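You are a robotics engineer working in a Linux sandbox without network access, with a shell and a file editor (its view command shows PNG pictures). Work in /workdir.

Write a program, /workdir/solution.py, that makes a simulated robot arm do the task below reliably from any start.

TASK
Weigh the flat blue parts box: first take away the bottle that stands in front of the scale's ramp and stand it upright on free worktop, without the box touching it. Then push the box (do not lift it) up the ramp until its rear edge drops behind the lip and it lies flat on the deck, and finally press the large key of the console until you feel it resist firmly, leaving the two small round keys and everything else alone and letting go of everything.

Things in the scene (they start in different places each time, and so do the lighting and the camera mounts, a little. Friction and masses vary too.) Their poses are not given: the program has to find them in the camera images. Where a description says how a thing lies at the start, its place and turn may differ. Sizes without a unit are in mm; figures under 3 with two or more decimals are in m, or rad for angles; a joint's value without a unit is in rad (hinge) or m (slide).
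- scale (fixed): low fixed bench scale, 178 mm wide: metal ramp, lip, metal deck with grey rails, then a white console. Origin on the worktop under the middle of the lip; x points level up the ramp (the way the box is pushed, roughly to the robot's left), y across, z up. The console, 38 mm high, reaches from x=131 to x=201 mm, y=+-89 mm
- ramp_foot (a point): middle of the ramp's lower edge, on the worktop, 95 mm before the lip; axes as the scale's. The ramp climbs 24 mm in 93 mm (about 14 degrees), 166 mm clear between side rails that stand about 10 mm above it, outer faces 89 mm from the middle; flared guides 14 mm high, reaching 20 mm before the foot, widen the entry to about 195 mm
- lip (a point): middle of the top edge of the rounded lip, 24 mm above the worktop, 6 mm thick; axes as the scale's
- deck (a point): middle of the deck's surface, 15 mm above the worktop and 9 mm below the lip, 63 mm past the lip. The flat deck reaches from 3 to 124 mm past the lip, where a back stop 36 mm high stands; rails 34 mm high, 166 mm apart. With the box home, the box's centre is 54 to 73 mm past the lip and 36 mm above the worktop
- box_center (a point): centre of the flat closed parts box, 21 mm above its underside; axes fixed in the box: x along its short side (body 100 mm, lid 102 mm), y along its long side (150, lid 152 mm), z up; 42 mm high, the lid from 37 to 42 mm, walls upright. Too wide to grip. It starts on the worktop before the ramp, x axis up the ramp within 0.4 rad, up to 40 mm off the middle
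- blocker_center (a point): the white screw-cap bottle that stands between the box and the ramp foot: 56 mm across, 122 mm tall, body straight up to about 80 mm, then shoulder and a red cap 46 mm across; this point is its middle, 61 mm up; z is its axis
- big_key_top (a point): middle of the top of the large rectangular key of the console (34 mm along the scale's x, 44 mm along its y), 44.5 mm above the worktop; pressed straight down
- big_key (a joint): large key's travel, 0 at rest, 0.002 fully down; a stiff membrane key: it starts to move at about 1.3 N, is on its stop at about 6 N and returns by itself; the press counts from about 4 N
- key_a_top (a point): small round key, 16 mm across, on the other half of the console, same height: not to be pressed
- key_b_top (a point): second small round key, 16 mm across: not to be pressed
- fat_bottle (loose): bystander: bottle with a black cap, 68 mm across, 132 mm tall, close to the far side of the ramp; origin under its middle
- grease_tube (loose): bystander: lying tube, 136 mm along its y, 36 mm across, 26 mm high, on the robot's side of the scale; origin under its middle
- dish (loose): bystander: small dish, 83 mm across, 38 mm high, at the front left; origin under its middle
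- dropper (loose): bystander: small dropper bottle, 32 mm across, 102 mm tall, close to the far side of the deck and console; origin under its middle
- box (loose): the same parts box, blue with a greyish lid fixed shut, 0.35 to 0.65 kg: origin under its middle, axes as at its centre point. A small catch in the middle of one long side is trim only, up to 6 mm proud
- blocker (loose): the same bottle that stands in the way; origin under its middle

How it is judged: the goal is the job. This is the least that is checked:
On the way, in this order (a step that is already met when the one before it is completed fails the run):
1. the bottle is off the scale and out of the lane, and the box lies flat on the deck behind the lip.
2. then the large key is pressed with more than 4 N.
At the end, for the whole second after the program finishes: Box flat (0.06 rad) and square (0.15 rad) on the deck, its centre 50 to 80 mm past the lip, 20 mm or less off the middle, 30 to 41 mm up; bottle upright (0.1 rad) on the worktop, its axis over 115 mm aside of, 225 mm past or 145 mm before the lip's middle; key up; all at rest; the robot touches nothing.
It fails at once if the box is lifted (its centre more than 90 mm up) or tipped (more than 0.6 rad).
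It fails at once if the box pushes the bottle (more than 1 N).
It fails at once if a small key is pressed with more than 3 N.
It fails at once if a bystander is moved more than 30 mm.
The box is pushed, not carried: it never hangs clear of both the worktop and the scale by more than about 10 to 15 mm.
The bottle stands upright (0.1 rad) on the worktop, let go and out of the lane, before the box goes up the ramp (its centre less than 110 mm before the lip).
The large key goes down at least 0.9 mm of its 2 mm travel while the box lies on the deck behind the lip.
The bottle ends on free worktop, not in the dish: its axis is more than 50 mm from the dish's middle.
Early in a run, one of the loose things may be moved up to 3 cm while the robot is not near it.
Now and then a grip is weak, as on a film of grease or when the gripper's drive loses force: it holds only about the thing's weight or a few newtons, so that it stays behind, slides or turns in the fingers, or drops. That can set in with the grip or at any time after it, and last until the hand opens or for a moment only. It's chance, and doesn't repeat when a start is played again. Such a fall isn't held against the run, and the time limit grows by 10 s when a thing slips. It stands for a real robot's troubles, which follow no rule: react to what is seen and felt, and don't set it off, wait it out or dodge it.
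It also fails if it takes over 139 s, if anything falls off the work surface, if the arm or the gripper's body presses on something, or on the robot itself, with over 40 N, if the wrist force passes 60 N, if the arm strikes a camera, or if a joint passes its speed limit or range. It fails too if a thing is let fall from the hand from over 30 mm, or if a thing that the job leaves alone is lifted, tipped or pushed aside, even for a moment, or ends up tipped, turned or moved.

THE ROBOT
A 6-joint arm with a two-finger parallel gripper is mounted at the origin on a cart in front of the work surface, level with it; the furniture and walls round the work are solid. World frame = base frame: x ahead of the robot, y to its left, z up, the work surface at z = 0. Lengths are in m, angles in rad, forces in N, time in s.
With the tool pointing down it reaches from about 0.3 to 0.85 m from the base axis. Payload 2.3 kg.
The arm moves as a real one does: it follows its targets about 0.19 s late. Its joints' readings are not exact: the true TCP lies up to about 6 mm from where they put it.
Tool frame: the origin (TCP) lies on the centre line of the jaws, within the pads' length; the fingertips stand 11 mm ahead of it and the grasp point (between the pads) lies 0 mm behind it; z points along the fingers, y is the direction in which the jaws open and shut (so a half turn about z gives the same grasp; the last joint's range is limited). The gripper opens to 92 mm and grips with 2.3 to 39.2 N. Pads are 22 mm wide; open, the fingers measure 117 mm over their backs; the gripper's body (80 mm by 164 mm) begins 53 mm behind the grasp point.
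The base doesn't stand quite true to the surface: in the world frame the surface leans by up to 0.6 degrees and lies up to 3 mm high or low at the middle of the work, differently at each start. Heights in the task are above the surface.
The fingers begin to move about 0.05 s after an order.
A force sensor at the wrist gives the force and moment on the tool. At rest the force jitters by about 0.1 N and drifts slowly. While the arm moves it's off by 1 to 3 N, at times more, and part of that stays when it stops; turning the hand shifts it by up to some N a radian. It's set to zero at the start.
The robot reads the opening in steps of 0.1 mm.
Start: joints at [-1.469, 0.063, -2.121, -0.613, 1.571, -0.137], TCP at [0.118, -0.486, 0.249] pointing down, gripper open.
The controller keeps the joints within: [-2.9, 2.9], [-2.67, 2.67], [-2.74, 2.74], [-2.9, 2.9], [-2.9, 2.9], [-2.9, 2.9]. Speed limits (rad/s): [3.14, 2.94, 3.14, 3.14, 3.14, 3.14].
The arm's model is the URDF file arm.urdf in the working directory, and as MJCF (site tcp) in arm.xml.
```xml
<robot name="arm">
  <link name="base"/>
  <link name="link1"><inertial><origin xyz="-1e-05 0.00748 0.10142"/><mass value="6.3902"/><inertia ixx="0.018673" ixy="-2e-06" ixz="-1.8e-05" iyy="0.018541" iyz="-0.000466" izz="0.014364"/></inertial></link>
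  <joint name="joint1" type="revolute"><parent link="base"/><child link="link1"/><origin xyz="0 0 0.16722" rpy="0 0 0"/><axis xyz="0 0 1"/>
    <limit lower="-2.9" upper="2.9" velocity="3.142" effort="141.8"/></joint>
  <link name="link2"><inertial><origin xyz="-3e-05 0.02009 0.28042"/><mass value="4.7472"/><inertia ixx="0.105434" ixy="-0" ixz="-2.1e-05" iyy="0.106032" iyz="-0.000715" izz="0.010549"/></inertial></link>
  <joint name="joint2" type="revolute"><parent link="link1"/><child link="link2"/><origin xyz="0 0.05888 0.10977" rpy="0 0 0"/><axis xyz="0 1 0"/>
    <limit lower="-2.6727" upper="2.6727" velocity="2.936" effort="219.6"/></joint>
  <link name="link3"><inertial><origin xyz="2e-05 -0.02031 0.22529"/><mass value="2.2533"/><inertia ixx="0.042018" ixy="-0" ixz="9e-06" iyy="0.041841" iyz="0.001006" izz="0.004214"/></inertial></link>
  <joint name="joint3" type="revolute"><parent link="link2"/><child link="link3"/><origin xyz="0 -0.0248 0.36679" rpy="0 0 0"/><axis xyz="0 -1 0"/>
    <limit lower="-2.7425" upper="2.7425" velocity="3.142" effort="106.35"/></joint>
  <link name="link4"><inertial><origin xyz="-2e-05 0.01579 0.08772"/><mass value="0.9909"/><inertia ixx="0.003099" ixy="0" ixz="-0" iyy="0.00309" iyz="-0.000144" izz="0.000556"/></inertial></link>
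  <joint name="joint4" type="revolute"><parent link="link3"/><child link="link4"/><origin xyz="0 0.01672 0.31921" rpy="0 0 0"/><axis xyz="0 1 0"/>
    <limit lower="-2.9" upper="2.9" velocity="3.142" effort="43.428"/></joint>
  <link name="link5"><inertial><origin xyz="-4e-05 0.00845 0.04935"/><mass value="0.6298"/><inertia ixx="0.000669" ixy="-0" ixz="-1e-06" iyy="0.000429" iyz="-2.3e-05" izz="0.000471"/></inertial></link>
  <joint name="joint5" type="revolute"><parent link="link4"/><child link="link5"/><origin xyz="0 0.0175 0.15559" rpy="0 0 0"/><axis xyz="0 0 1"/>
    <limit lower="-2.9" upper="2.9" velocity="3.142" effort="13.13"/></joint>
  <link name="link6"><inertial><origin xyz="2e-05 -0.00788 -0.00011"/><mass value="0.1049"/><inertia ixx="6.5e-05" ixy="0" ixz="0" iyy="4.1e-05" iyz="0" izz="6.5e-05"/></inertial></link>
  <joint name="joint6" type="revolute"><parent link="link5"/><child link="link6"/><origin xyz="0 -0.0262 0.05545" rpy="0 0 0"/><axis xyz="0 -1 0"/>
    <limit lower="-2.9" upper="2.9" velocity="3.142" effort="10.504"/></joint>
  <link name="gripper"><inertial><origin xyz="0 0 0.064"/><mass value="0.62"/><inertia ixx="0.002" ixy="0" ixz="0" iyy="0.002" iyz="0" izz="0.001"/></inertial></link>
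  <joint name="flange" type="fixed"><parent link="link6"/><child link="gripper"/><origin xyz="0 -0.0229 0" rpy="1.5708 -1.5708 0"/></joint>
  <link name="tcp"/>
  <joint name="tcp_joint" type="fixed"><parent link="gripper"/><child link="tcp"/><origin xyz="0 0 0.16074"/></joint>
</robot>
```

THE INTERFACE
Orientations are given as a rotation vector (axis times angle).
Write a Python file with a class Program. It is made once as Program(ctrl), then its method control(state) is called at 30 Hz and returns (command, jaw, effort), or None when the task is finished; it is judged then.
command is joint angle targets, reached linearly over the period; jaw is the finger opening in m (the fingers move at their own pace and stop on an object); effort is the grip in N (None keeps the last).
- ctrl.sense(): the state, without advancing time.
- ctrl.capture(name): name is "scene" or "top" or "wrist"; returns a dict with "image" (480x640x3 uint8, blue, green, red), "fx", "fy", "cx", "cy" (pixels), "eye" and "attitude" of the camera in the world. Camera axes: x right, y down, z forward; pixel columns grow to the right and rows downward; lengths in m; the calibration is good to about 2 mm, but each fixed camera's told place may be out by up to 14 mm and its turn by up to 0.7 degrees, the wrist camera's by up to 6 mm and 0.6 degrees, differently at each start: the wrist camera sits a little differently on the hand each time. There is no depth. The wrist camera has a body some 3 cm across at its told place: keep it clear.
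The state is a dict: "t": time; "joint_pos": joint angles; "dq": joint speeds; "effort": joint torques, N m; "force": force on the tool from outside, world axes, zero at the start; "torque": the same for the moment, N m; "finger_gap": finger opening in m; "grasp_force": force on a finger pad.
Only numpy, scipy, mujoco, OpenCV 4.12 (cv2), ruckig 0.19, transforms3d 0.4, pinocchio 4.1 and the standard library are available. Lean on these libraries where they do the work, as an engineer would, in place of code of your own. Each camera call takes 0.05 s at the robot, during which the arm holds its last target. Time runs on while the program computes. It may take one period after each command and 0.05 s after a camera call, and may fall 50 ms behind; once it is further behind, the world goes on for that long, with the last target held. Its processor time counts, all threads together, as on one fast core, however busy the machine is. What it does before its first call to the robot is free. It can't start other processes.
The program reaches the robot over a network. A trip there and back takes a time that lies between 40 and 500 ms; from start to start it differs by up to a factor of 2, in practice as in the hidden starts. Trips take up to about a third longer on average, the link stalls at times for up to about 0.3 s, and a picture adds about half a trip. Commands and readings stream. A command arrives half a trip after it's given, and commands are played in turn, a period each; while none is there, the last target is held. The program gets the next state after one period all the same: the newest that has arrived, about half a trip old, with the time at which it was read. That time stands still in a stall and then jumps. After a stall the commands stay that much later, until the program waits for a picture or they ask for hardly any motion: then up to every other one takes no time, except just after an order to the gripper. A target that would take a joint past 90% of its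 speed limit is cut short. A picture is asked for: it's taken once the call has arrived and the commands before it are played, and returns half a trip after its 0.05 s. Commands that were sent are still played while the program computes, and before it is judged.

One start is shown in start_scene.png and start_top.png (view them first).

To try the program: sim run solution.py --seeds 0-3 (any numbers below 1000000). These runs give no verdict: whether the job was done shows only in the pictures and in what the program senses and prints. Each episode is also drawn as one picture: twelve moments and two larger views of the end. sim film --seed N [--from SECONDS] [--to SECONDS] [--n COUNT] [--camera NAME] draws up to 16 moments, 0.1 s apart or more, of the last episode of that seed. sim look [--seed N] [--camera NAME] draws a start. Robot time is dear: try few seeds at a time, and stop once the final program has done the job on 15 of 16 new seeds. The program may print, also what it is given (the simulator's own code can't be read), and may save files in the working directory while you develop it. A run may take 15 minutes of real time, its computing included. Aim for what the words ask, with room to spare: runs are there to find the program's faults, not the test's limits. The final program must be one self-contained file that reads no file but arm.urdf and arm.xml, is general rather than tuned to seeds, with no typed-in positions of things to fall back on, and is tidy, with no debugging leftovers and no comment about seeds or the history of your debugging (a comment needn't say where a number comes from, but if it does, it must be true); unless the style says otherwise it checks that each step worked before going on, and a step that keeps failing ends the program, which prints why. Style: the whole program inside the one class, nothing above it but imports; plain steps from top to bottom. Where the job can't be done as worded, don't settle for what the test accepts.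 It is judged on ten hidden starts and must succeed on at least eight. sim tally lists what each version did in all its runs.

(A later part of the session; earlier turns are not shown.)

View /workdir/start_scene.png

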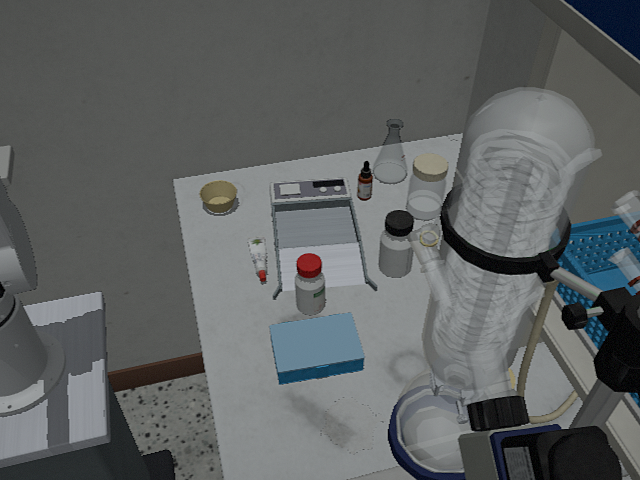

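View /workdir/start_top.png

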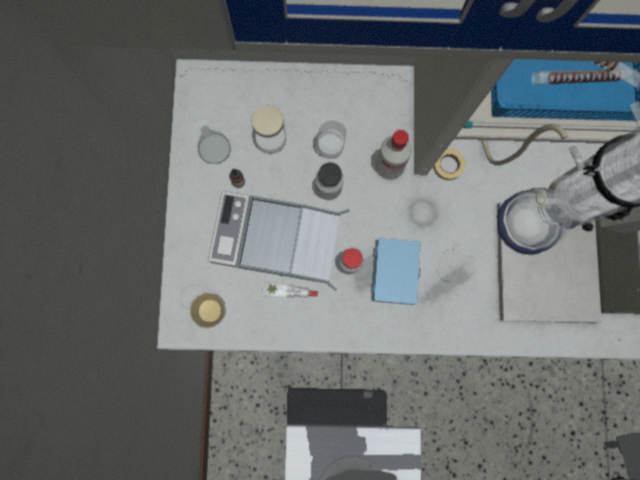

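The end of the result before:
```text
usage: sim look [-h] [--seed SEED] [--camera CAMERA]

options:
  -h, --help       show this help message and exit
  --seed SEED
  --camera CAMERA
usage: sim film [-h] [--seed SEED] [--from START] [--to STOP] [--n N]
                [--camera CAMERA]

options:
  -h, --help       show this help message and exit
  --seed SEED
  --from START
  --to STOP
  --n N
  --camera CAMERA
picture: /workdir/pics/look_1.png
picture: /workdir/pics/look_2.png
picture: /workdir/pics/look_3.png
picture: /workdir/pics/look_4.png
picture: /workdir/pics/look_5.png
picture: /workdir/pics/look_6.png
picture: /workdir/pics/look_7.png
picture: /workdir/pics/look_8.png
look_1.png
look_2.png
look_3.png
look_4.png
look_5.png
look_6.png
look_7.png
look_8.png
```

```bash
cd /workdir; python -c "
import cv2,numpy as np
I=[cv2.imread(f'pics/look_{i}.png') for i in range(1,9)]
print([i.shape for i in I])
cv2.imwrite('m.png',np.vstack([np.hstack(I[0:3]),np.hstack(I[3:6])]))
cv2.imwrite('m2.png',np.hstack(I[6:8]))
"
```

View /workdir/m.png

View /workdir/m2.png

```text
[(480, 640, 3), (480, 640, 3), (480, 640, 3), (480, 640, 3), (480, 640, 3), (480, 640, 3), (480, 640, 3), (480, 640, 3)]
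```

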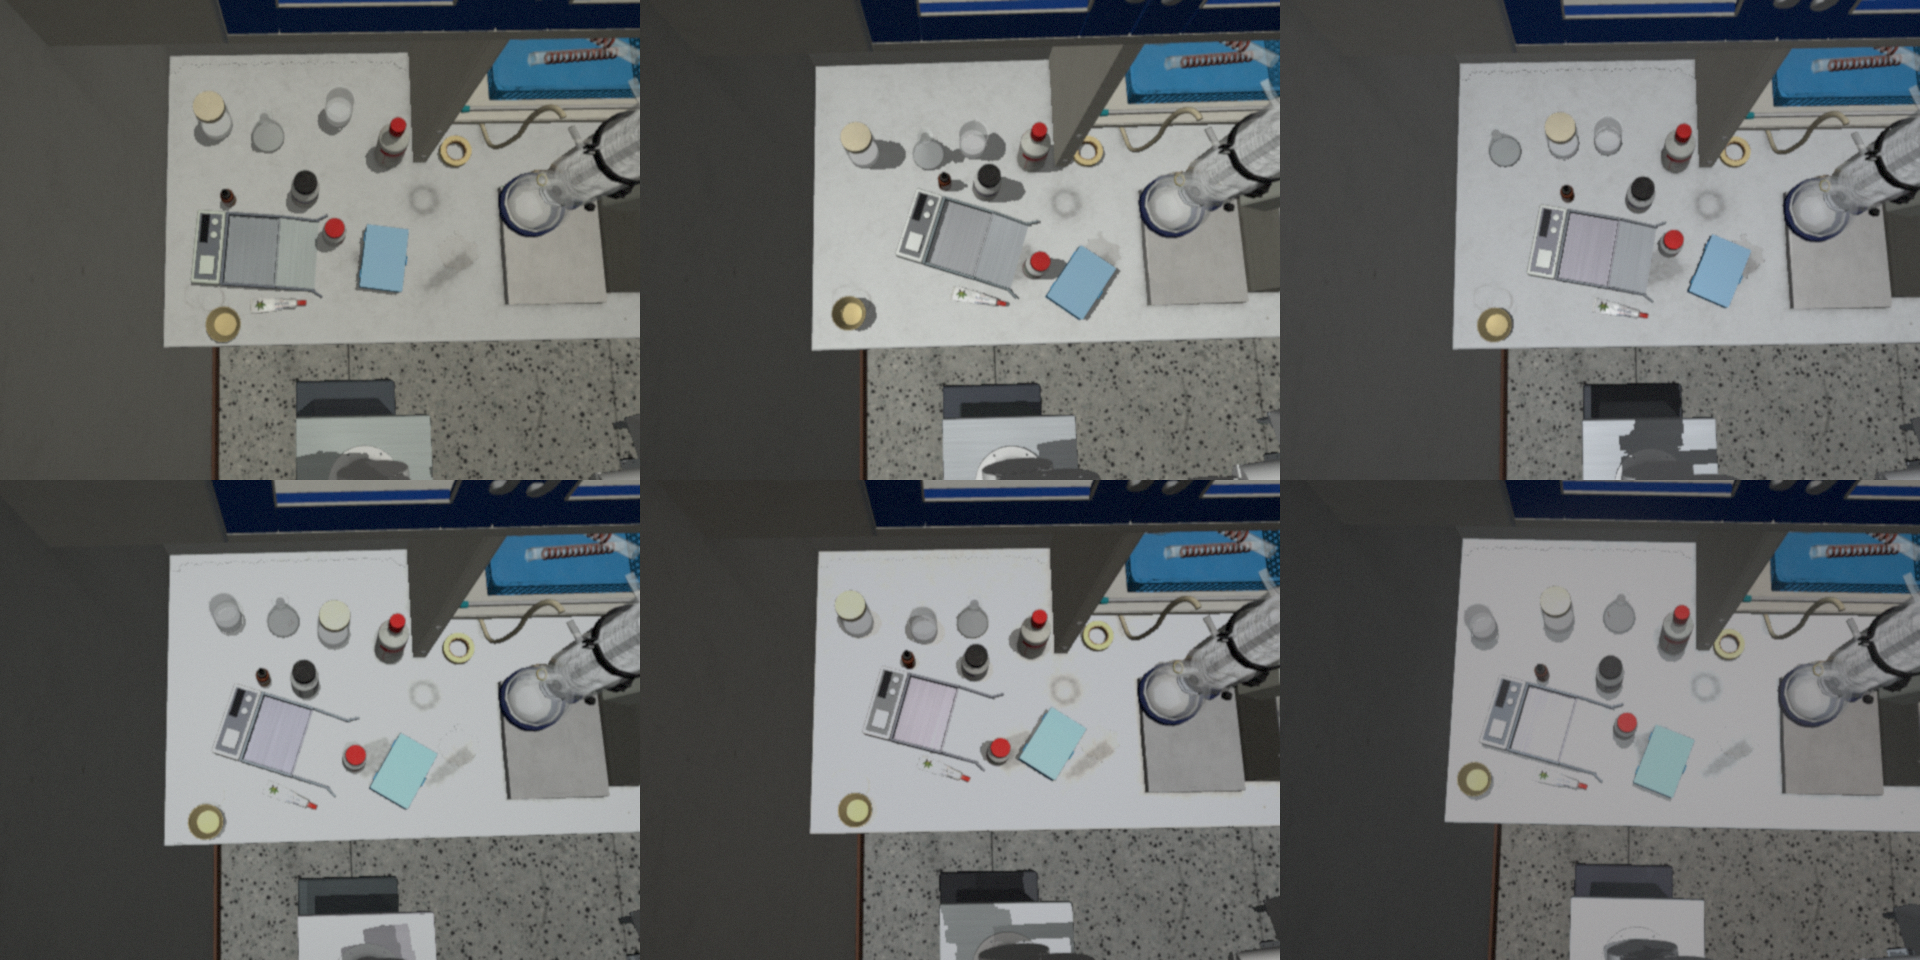

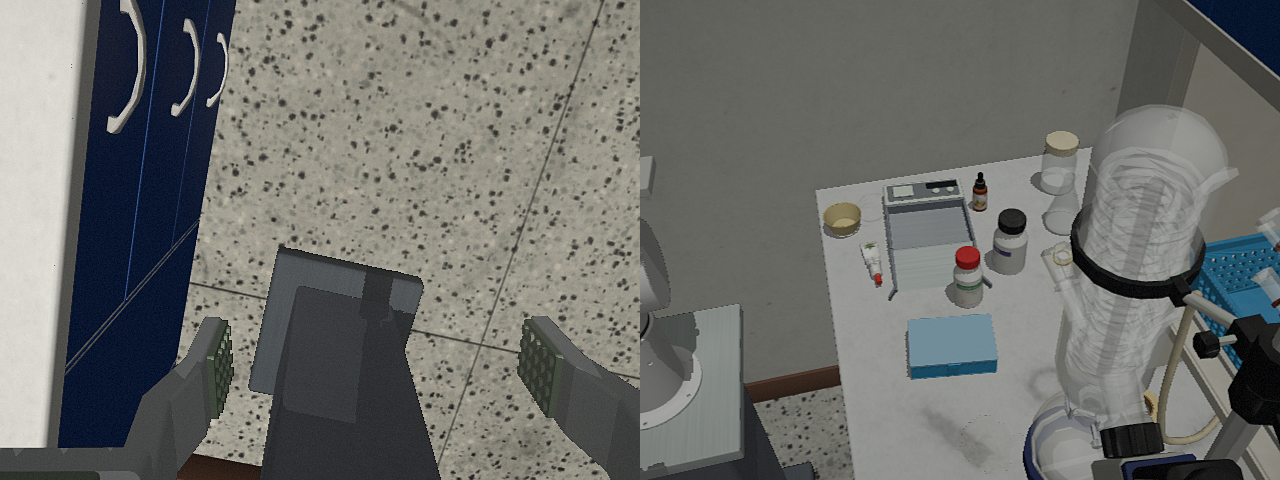

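```bash
cd /workdir; mkdir -p data; cat > probe0.py <<'E'
import numpy as np, pickle, time, mujoco
from scipy.spatial.transform import Rotation as R
class Program:
    def __init__(s,ctrl):
        s.c=ctrl; s.n=0
        s.m=mujoco.MjModel.from_xml_path('arm.xml'); s.d=mujoco.MjData(s.m)
    def control(s,st):
        np.set_printoptions(precision=4,suppress=True)
        print(st)
        s.d.qpos[:]=st['joint_pos']; mujoco.mj_kinematics(s.m,s.d)
        p=s.d.site_xpos[0]; M=s.d.site_xmat[0].reshape(3,3); print(p,M)
        for n in ('top','scene','wrist'):
            c=s.c.capture(n); print(n,{k:v for k,v in c.items() if k!='image'}, s.c.sense()['t'])
            print(R.from_rotvec(c['attitude']).as_matrix())
        print(M.T@(c['eye']-p), M.T@R.from_rotvec(c['attitude']).as_matrix())
        return None
E
time sim run probe0.py --seeds 0
```

```text
seed 0: ran (2.59 s)
  peaks (forces smoothed over 0.04 s; joint_speed as a share of its limit): {'wrist_N': 0.02, 'joint_speed': 0.0}
  printed:
    {'t': 0.0, 'joint_pos': array([-1.469 ,  0.0639, -2.1208, -0.6126,  1.5708, -0.137 ]), 'dq': array([ 0.0014, -0.0008, -0.0026, -0.0008, -0.0024, -0.0002]), 'effort': array([ -0.0286, -15.4422,  15.8777,  -3.7163,  -0.0044,   0.0047]), 'force': array([0., 0., 0.]), 'torque': array([-0.0001, -0.001 ,  0.0006]), 'grasp_force': 0.0, 'finger_gap': 0.09177}
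    [ 0.1183 -0.4856  0.249 ] [[ 0.2366 -0.9716 -0.0001]
     [-0.9716 -0.2366  0.0013]
     [-0.0013 -0.0002 -1.    ]]
    top {'fx': 556.996383559668, 'fy': 556.996383559668, 'cx': 315.36470654908857, 'cy': 245.1203553532192, 'eye': array([0.3624, 0.1233, 1.3681]), 'attitude': array([-2.1278,  2.1351, -0.1767])} 0.2667
    [[-0.0031 -0.9857  0.1683]
     [-1.      0.0037  0.0034]
     [-0.0039 -0.1683 -0.9857]]
    scene {'fx': 621.6905842808667, 'fy': 621.6905842808667, 'cx': 322.0148510295849, 'cy': 252.4259643622826, 'eye': array([ 0.3642, -0.744 ,  0.9225]), 'attitude': array([-2.3264,  0.3035, -0.0873])} 0.725
    [[ 0.9692 -0.1914  0.1548]
     [-0.2444 -0.6727  0.6984]
     [-0.0295 -0.7147 -0.6988]]
    wrist {'fx': 524.3962006345731, 'fy': 524.3962006345731, 'cx': 322.6258285709627, 'cy': 235.47372858989928, 'eye': array([ 0.1577, -0.5615,  0.3902]), 'attitude': array([ 0.3657, -3.0481, -0.4713])} 1.15
    [[-0.9716 -0.2256 -0.0707]
     [-0.2364  0.9262  0.2935]
     [-0.0008  0.3019 -0.9533]]
    [ 0.0828 -0.0204 -0.1412] [[-0.0001 -0.9537 -0.3007]
     [ 1.      0.0001 -0.0006]
     [ 0.0006 -0.3007  0.9537]]
1 run

real	0m5.404s
user	0m0.032s
sys	0m0.007s
```

```bash
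cd /workdir; cat > probe1.py <<'E'
import numpy as np, pickle, time, mujoco, os
from scipy.spatial.transform import Rotation as R
class Program:
    def __init__(s,ctrl):
        s.c=ctrl; s.g=s.run()
        s.m=mujoco.MjModel.from_xml_path('arm.xml'); s.d=mujoco.MjData(s.m)
    def fk(s,q):
        s.d.qpos[:]=q; mujoco.mj_kinematics(s.m,s.d); mujoco.mj_comPos(s.m,s.d)
        return s.d.site_xpos[0].copy(), s.d.site_xmat[0].reshape(3,3).copy()
    def ik(s,p,yaw,q):
        M=R.from_euler('xz',[np.pi,yaw]).as_matrix(); q=q.copy(); J=np.zeros((6,6))
        for i in range(100):
            a,B=s.fk(q); e=np.r_[p-a,R.from_matrix(M@B.T).as_rotvec()]
            if abs(e).max()<1e-6: break
            mujoco.mj_jacSite(s.m,s.d,J[:3],J[3:],0); d=np.linalg.solve(J,e); q+=d*min(1,.3/abs(d).max())
        return q
    def control(s,st):
        s.st=st
        return next(s.g,None)
    def go(s,p,yaw,T,jaw=.092):
        q1=s.ik(np.array(p),yaw,s.q); q0=s.q
        for u in np.linspace(0,1,int(T*30)):
            s.q=q0+(q1-q0)*(u**3*(10-15*u+6*u*u)); yield s.q,jaw,20
        for i in range(15): yield s.q,jaw,20
    def cap(s,n):
        c=s.c.capture(n); st=s.c.sense(); c['st']=st; c['tcp']=s.fk(st['joint_pos']); c['name']=n; s.out.append(c)
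        if n=='wrist':
            p,M=c['tcp']; print(st['t'],p,M.T@(c['eye']-p),R.from_matrix(M.T@R.from_rotvec(c['attitude']).as_matrix()).as_rotvec(),st['force'],st['joint_pos']-s.q)
    def run(s):
        np.set_printoptions(precision=4,suppress=True,linewidth=200)
        s.q=s.st['joint_pos'].copy(); s.out=[]
        s.cap('top'); s.cap('scene')
        yield from s.go([.48,-.05,.25],0,2.2); s.cap('wrist')
        yield from s.go([.55,.15,.25],1.4,1.5); s.cap('wrist')
        yield from s.go([.58,.28,.17],1.4,1); s.cap('wrist')
        pickle.dump(s.out,open('data/p%d.pkl'%int(s.out[0]['eye'][0]*1e6),'wb'))
E
time sim run probe1.py --seeds 0-5; ls data
```

```text
seed 0: ran (9.71 s)
  peaks (forces smoothed over 0.04 s; joint_speed as a share of its limit): {'wrist_N': 0.67, 'joint_speed': 0.38}
  printed:
    3.8917 [ 0.48   -0.0501  0.25  ] [ 0.0828 -0.0201 -0.1411] [-0.2394 -0.2404  1.5579] [-3.4183 -1.6731 -0.1536] [-0.0003  0.      0.      0.0001  0.      0.    ]
    6.3167 [0.55   0.1499 0.25  ] [ 0.0826 -0.0203 -0.1412] [-0.2395 -0.2402  1.5579] [-2.1869 -5.4828 -0.1356] [-0.0002 -0.0001 -0.0002 -0.0001  0.     -0.    ]
    8.2833 [0.5801 0.2798 0.1703] [ 0.0825 -0.0203 -0.1419] [-0.2397 -0.2392  1.558 ] [-2.2566 -5.4365 -0.0865] [-0.0003 -0.0006 -0.0001  0.0001  0.     -0.    ]
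seed 1: ran (10.94 s)
  peaks (forces smoothed over 0.04 s; joint_speed as a share of its limit): {'wrist_N': 0.7, 'joint_speed': 0.39}
  printed:
    4.5083 [ 0.48   -0.0501  0.2499] [ 0.0827 -0.02   -0.1411] [-0.2394 -0.2405  1.558 ] [ 0.5844  2.4358 -0.0837] [-0.0002  0.0001 -0.     -0.      0.      0.    ]
    7.2 [0.55   0.1499 0.25  ] [ 0.0825 -0.0203 -0.1413] [-0.2396 -0.2401  1.5581] [-1.6625  3.5125  0.0434] [-0.0001 -0.0001 -0.0001 -0.0001 -0.      0.    ]
    9.4083 [0.58   0.2799 0.1702] [ 0.0824 -0.0203 -0.1421] [-0.2398 -0.2389  1.5582] [-1.7113  3.7344  0.1097] [-0.0002 -0.0004 -0.0001  0.0001  0.      0.    ]
seed 2: ran (10.16 s)
  peaks (forces smoothed over 0.04 s; joint_speed as a share of its limit): {'wrist_N': 0.72, 'joint_speed': 0.39}
  printed:
    4.1083 [ 0.48   -0.0501  0.25  ] [ 0.0828 -0.0201 -0.1411] [-0.2394 -0.2405  1.5579] [-0.1287  0.86    0.17  ] [-0.0002  0.      0.      0.0001 -0.      0.    ]
    6.625 [0.55   0.1499 0.25  ] [ 0.0826 -0.0204 -0.1413] [-0.2396 -0.24    1.558 ] [-1.0473  0.5881  0.0624] [-0.0002 -0.0001 -0.0002 -0.0001 -0.      0.    ]
    8.7 [0.5801 0.2799 0.1703] [ 0.0825 -0.0203 -0.142 ] [-0.2398 -0.2392  1.5581] [-1.0386  0.6776 -0.0334] [-0.0002 -0.0006 -0.0001  0.      0.     -0.    ]
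seed 3: ran (10.5 s)
  peaks (forces smoothed over 0.04 s; joint_speed as a share of its limit): {'wrist_N': 0.71, 'joint_speed': 0.39}
  printed:
    4.2833 [ 0.48   -0.0501  0.25  ] [ 0.0827 -0.0201 -0.1411] [-0.2394 -0.2406  1.558 ] [-0.917   0.1662 -0.0694] [-0.0003  0.      0.      0.      0.      0.    ]
    6.9333 [0.55   0.1499 0.25  ] [ 0.0825 -0.0203 -0.1412] [-0.2396 -0.2401  1.558 ] [-0.9271 -0.6481  0.0381] [-0.0001 -0.0001 -0.0001 -0.0001  0.     -0.    ]
    9.0 [0.5801 0.2798 0.1706] [ 0.0824 -0.0202 -0.1418] [-0.2397 -0.2395  1.5581] [-0.7219 -0.8107 -0.3013] [-0.0004 -0.0011 -0.0002  0.0001  0.     -0.    ]
seed 4: ran (11.06 s)
  peaks (forces smoothed over 0.04 s; joint_speed as a share of its limit): {'wrist_N': 0.72, 'joint_speed': 0.39}
  printed:
    4.6667 [ 0.48 -0.05  0.25] [ 0.0828 -0.0203 -0.141 ] [-0.2395 -0.2406  1.5577] [ 1.8274 -0.626  -0.1222] [-0.0001 -0.      0.      0.     -0.     -0.    ]
    7.35 [0.55   0.1499 0.25  ] [ 0.0825 -0.0203 -0.1412] [-0.2396 -0.2402  1.5581] [2.8584 1.0462 0.0648] [-0.0001 -0.0001 -0.0001 -0.0001  0.     -0.    ]
    9.5083 [0.5801 0.2799 0.1703] [ 0.0825 -0.0203 -0.142 ] [-0.2398 -0.2391  1.5581] [2.6565 1.0263 0.2231] [-0.0002 -0.0006 -0.0001  0.0001  0.      0.    ]
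seed 5: ran (10.42 s)
  peaks (forces smoothed over 0.04 s; joint_speed as a share of its limit): {'wrist_N': 0.69, 'joint_speed': 0.39}
  printed:
    4.25 [ 0.48   -0.0501  0.25  ] [ 0.0828 -0.0201 -0.1411] [-0.2394 -0.2405  1.5579] [-0.8624 -1.2769  0.0688] [-0.0002  0.0001  0.      0.     -0.      0.    ]
    6.8333 [0.55   0.1499 0.25  ] [ 0.0825 -0.0203 -0.1413] [-0.2396 -0.24    1.558 ] [ 0.4462 -2.4765 -0.0195] [-0.0002 -0.0001 -0.0001 -0.0001  0.      0.    ]
    8.9333 [0.58   0.2799 0.1702] [ 0.0825 -0.0203 -0.142 ] [-0.2397 -0.2392  1.5581] [ 0.2355 -2.4494  0.1073] [-0.0002 -0.0004 -0.0001  0.      0.     -0.    ]
seed 0 drawn, picture: /workdir/pics/film_7_0.png
seed 1 drawn, picture: /workdir/pics/film_7_1.png
seed 2 drawn, picture: /workdir/pics/film_7_2.png
seed 3 drawn, picture: /workdir/pics/film_7_3.png
seed 4 drawn, picture: /workdir/pics/film_7_4.png
seed 5 drawn, picture: /workdir/pics/film_7_5.png
6 run
p333056.pkl
p342874.pkl
p345910.pkl
p362392.pkl
p363258.pkl
p363792.pkl

real	0m26.450s
user	0m0.030s
sys	0m0.004s
```

```bash
cd /workdir; i=0; for f in $(ls -tr data/p*.pkl); do mv $f data/s$i.pkl; i=$((i+1)); done; python -c "
import cv2,numpy as np,pickle
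D=[pickle.load(open(f'data/s{i}.pkl','rb')) for i in range(6)]
cv2.imwrite('m.png',np.vstack([np.hstack([c['image'] for c in d[2:]]) for d in D[:3]]))
cv2.imwrite('m2.png',np.vstack([np.hstack([c['image'] for c in d[2:]]) for d in D[3:]]))
for d in D: print([(round(c['fx']),round(c['cx']),round(c['cy'])) for c in d[:3]])
"
```

View /workdir/m.png

View /workdir/m2.png

View /workdir/pics/film_7_0.png

```text
[(557, 315, 245), (622, 322, 252), (524, 323, 235)]
[(557, 315, 245), (622, 322, 252), (524, 323, 235)]
[(557, 315, 245), (622, 322, 252), (524, 323, 235)]
[(557, 315, 245), (622, 322, 252), (524, 323, 235)]
[(557, 315, 245), (622, 322, 252), (524, 323, 235)]
[(557, 315, 245), (622, 322, 252), (524, 323, 235)]
```

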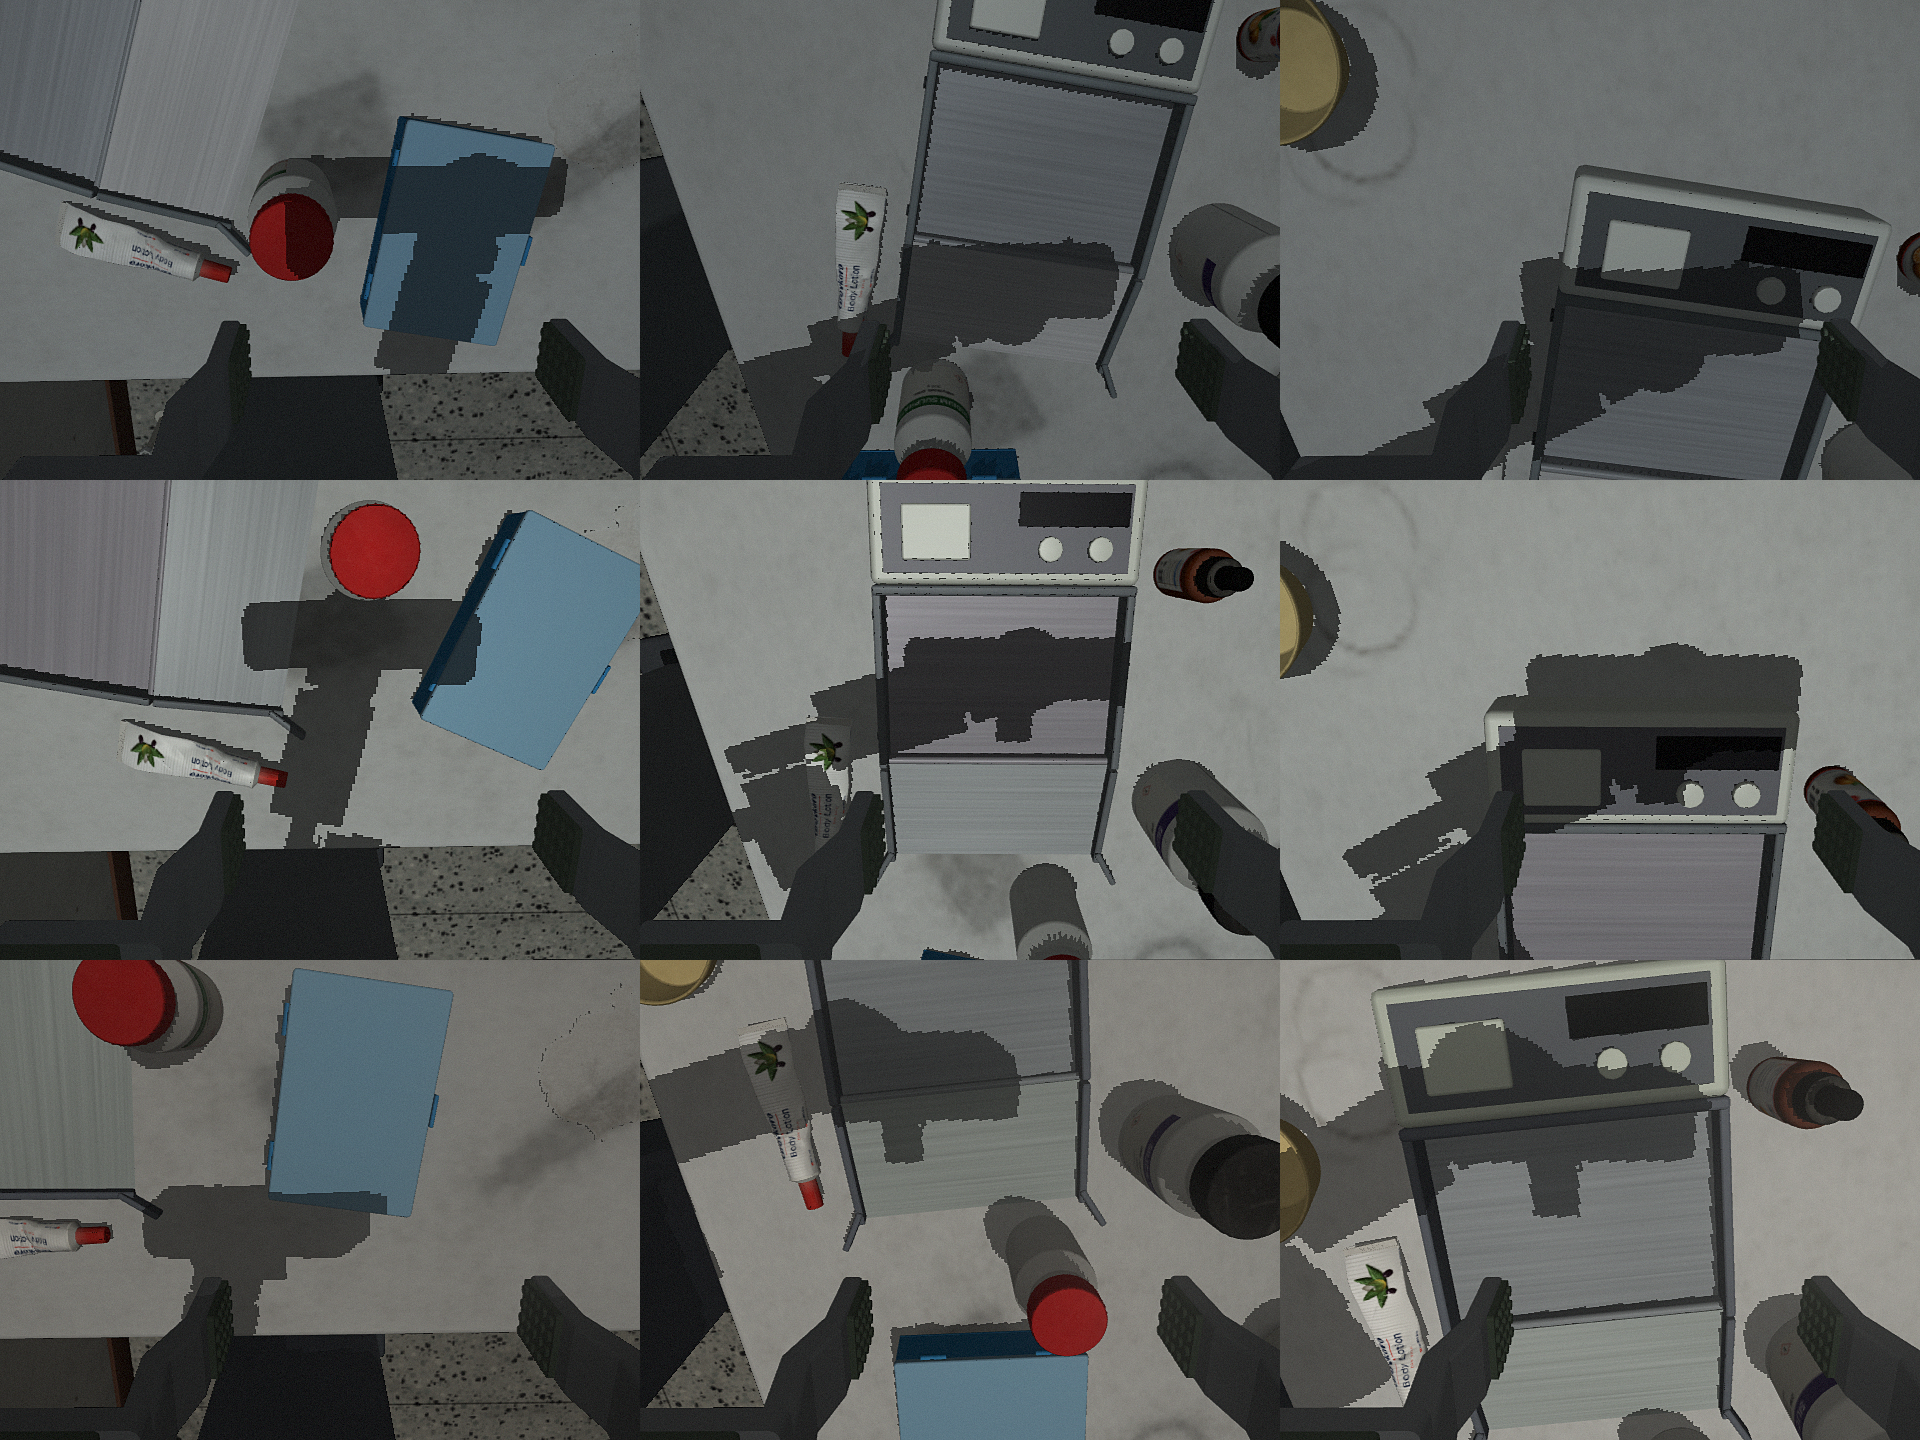

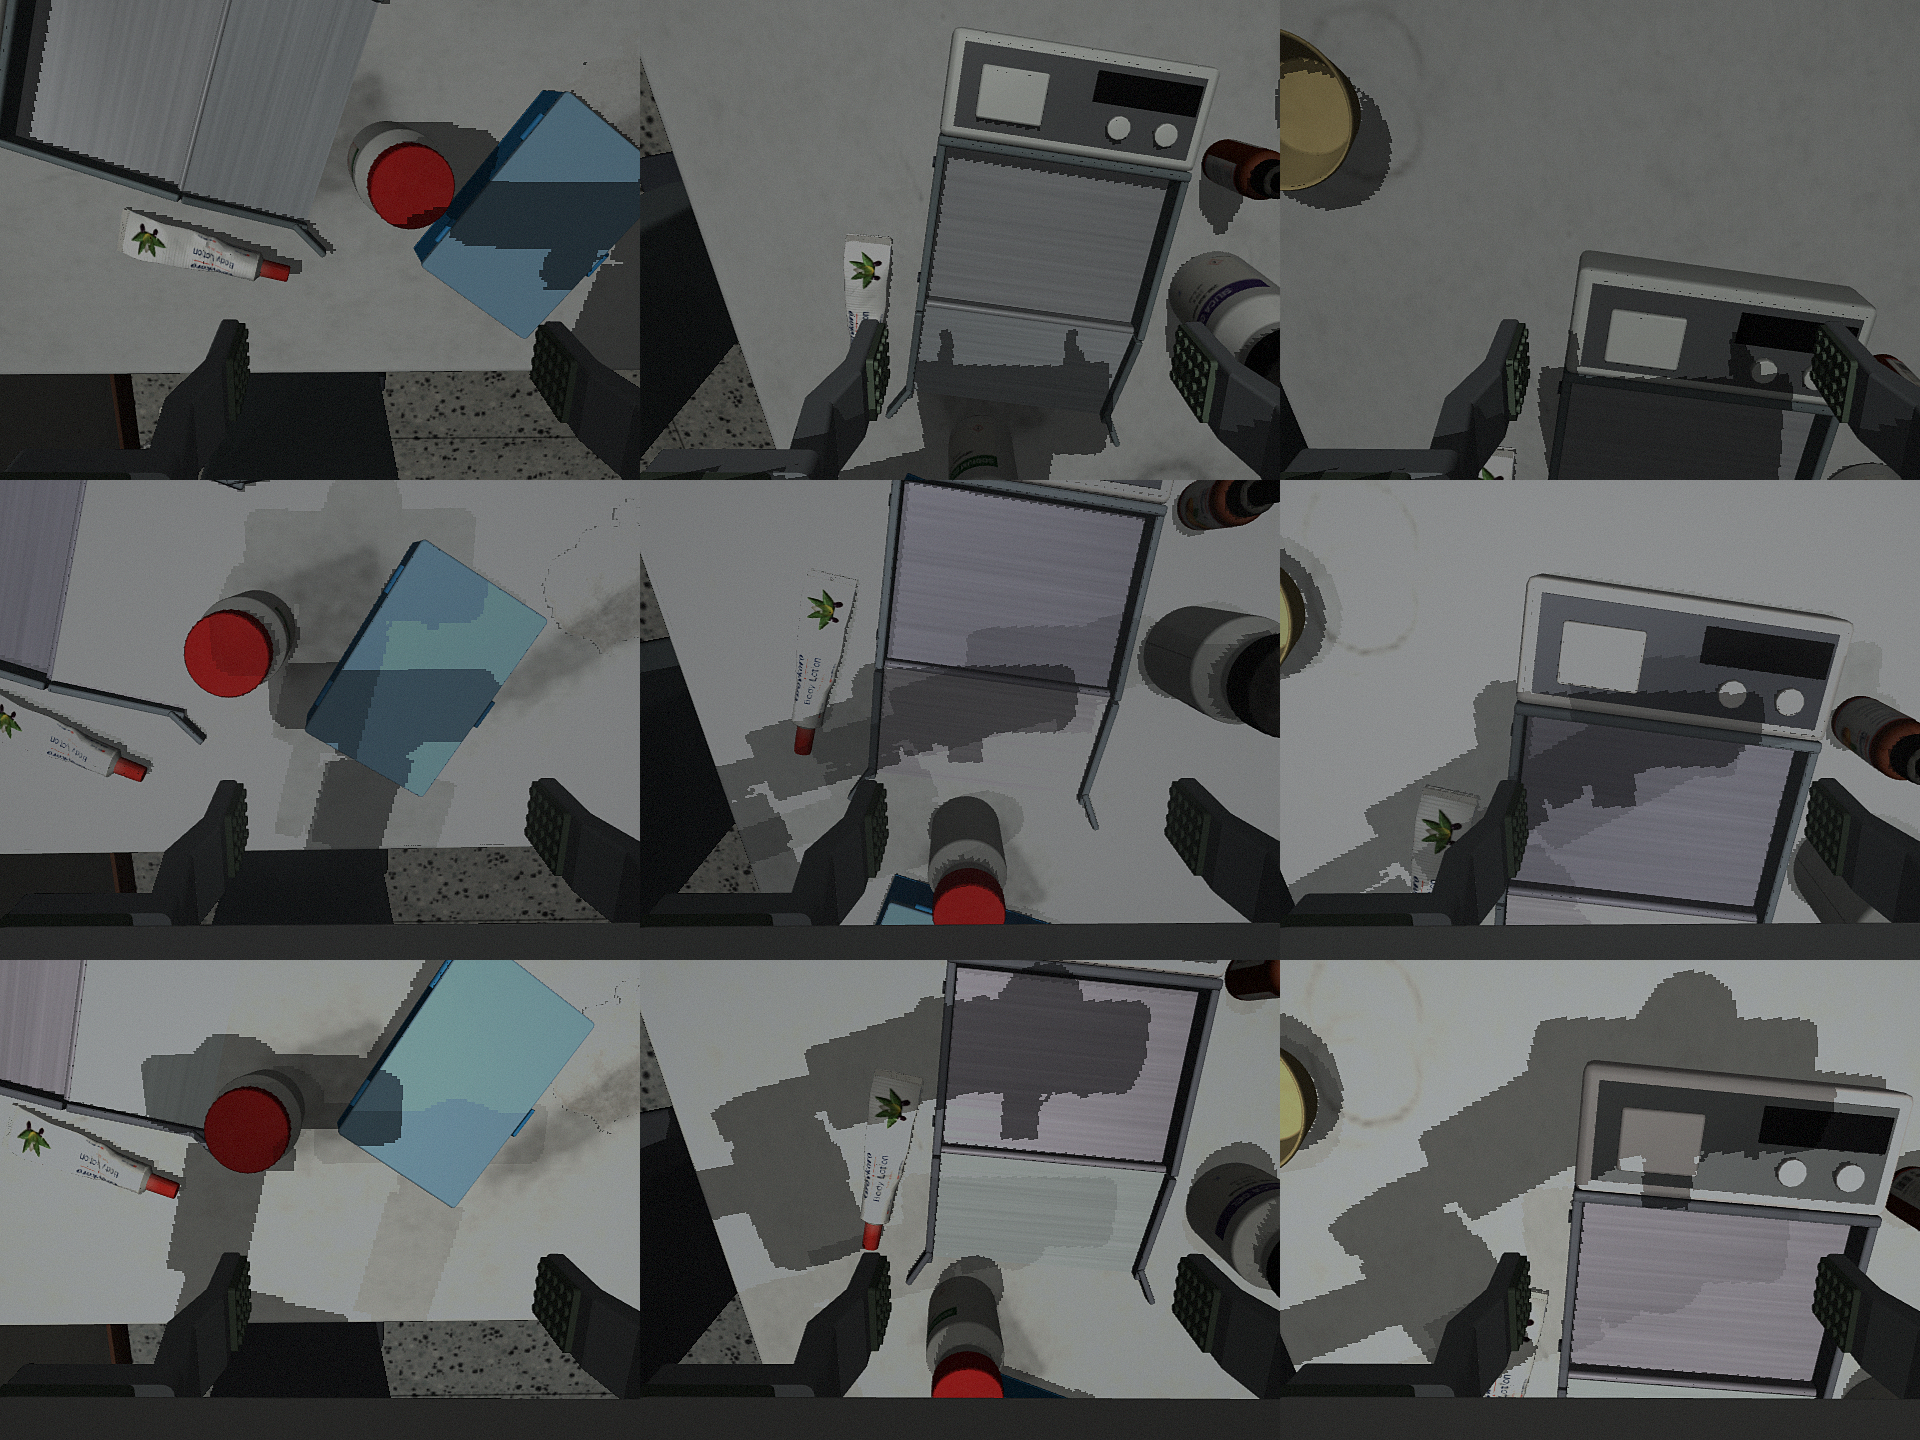

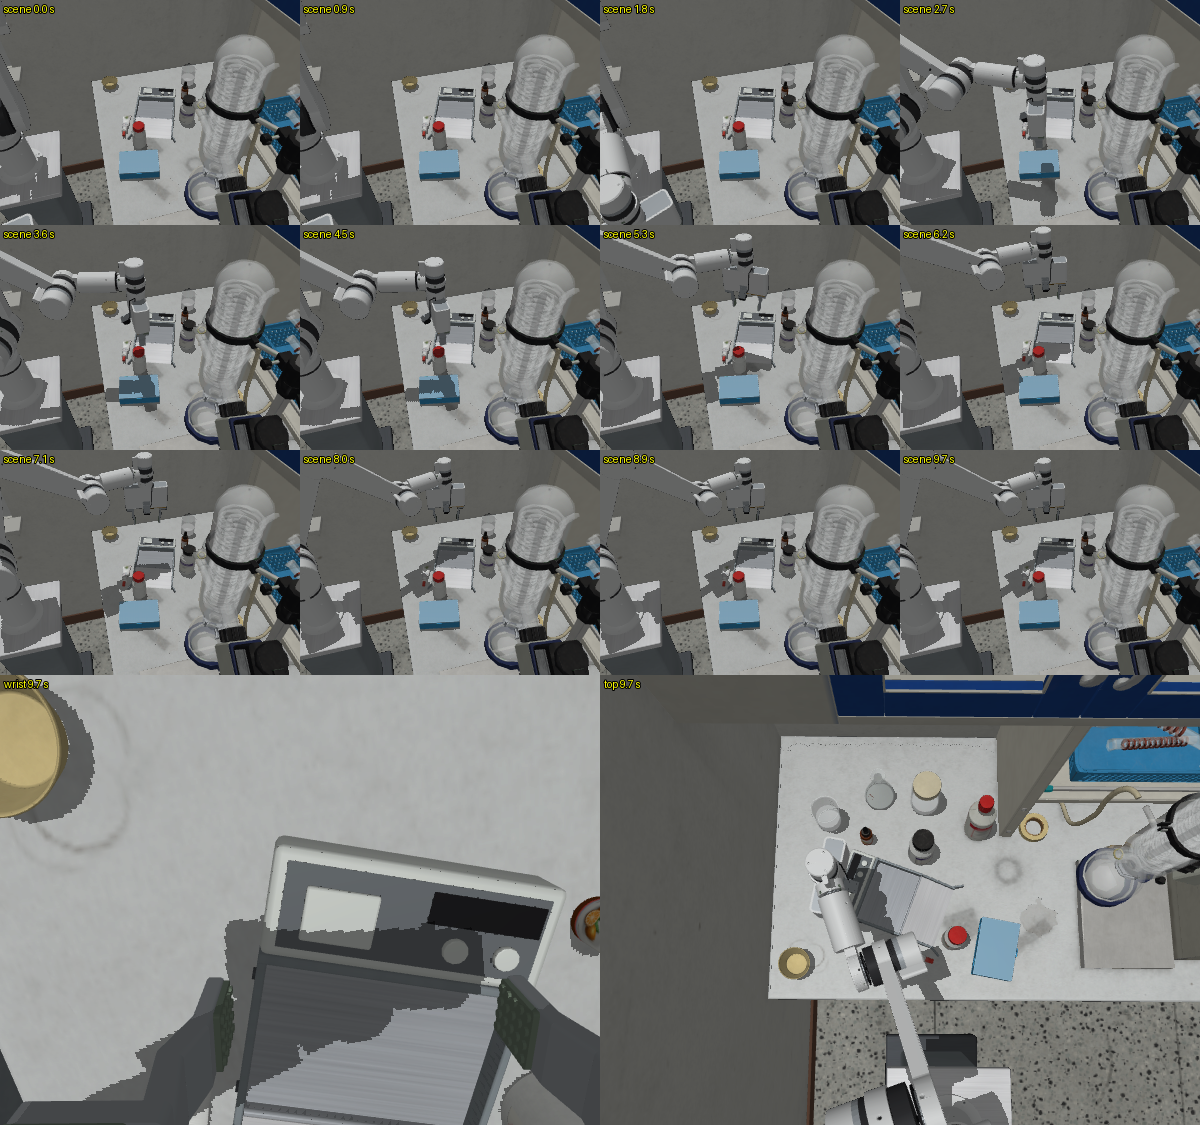

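```bash
cd /workdir; cat > util.py <<'E'
import cv2,numpy as np,pickle
from scipy.spatial.transform import Rotation as R
np.set_printoptions(precision=4,suppress=True,linewidth=200)
def proj(c,P):
    q=(P-c['eye'])@R.from_rotvec(c['attitude']).as_matrix()
    return np.stack([c['fx']*q[...,0]/q[...,2]+c['cx'],c['fy']*q[...,1]/q[...,2]+c['cy']],-1)
def back(c,uv,z):
    d=R.from_rotvec(c['attitude']).apply([(uv[0]-c['cx'])/c['fx'],(uv[1]-c['cy'])/c['fy'],1]); return c['eye']+d*(z-c['eye'][2])/d[2]
D=[pickle.load(open(f'data/s{i}.pkl','rb')) for i in range(6)]
E
cat > t1.py <<'E'
from util import *
out=[]
for c,a,b in ((D[3][3],(312,124),(546,159)),(D[4][4],(251,209),(529,244))):
    A=back(c,a,.038);B=back(c,b,.038); y=(A-B)/np.linalg.norm(A-B); x=np.cross(y,[0,0,1]); print(np.linalg.norm(A-B))
    o=(A+B)/2-.137*x
    X,Y=np.meshgrid(np.arange(.22,-.13,-1/3000),np.arange(.12,-.12,-1/3000),indexing='ij')
    uv=proj(c,o+X[...,None]*x+Y[...,None]*y).astype('f4')
    im=cv2.convertScaleAbs(cv2.remap(c['image'],uv,None,cv2.INTER_CUBIC),alpha=1.8)
    for k in range(-120,220,20): cv2.putText(im,str(k),(12,(220-k)*3+4),0,.4,(0,0,255)); cv2.line(im,(0,(220-k)*3),(10,(220-k)*3),(0,0,255))
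    out.append(im)
cv2.imwrite('m.png',np.hstack(out))
out=[]
for d in D:
    X,Y=np.meshgrid(np.arange(.95,.25,-.0014),np.arange(.55,-.4,-.0014),indexing='ij')
    im=cv2.remap(d[0]['image'],proj(d[0],np.dstack([X,Y,0*X])).astype('f4'),None,cv2.INTER_CUBIC)
    for x in np.arange(.3,.95,.1):
        for y in np.arange(-.3,.55,.1): cv2.drawMarker(im,(int((.55-y)/.0014),int((.95-x)/.0014)),(0,0,255) if abs(y)<.01 or abs(x-.5)<.01 else (0,160,0),0,6)
    out.append(im)
cv2.imwrite('m2.png',np.vstack([np.hstack(out[:3]),np.hstack(out[3:])]))
E
python t1.py
```

View /workdir/m.png

View /workdir/m2.png

```text
0.15957752644887518
0.1537479036669849
```

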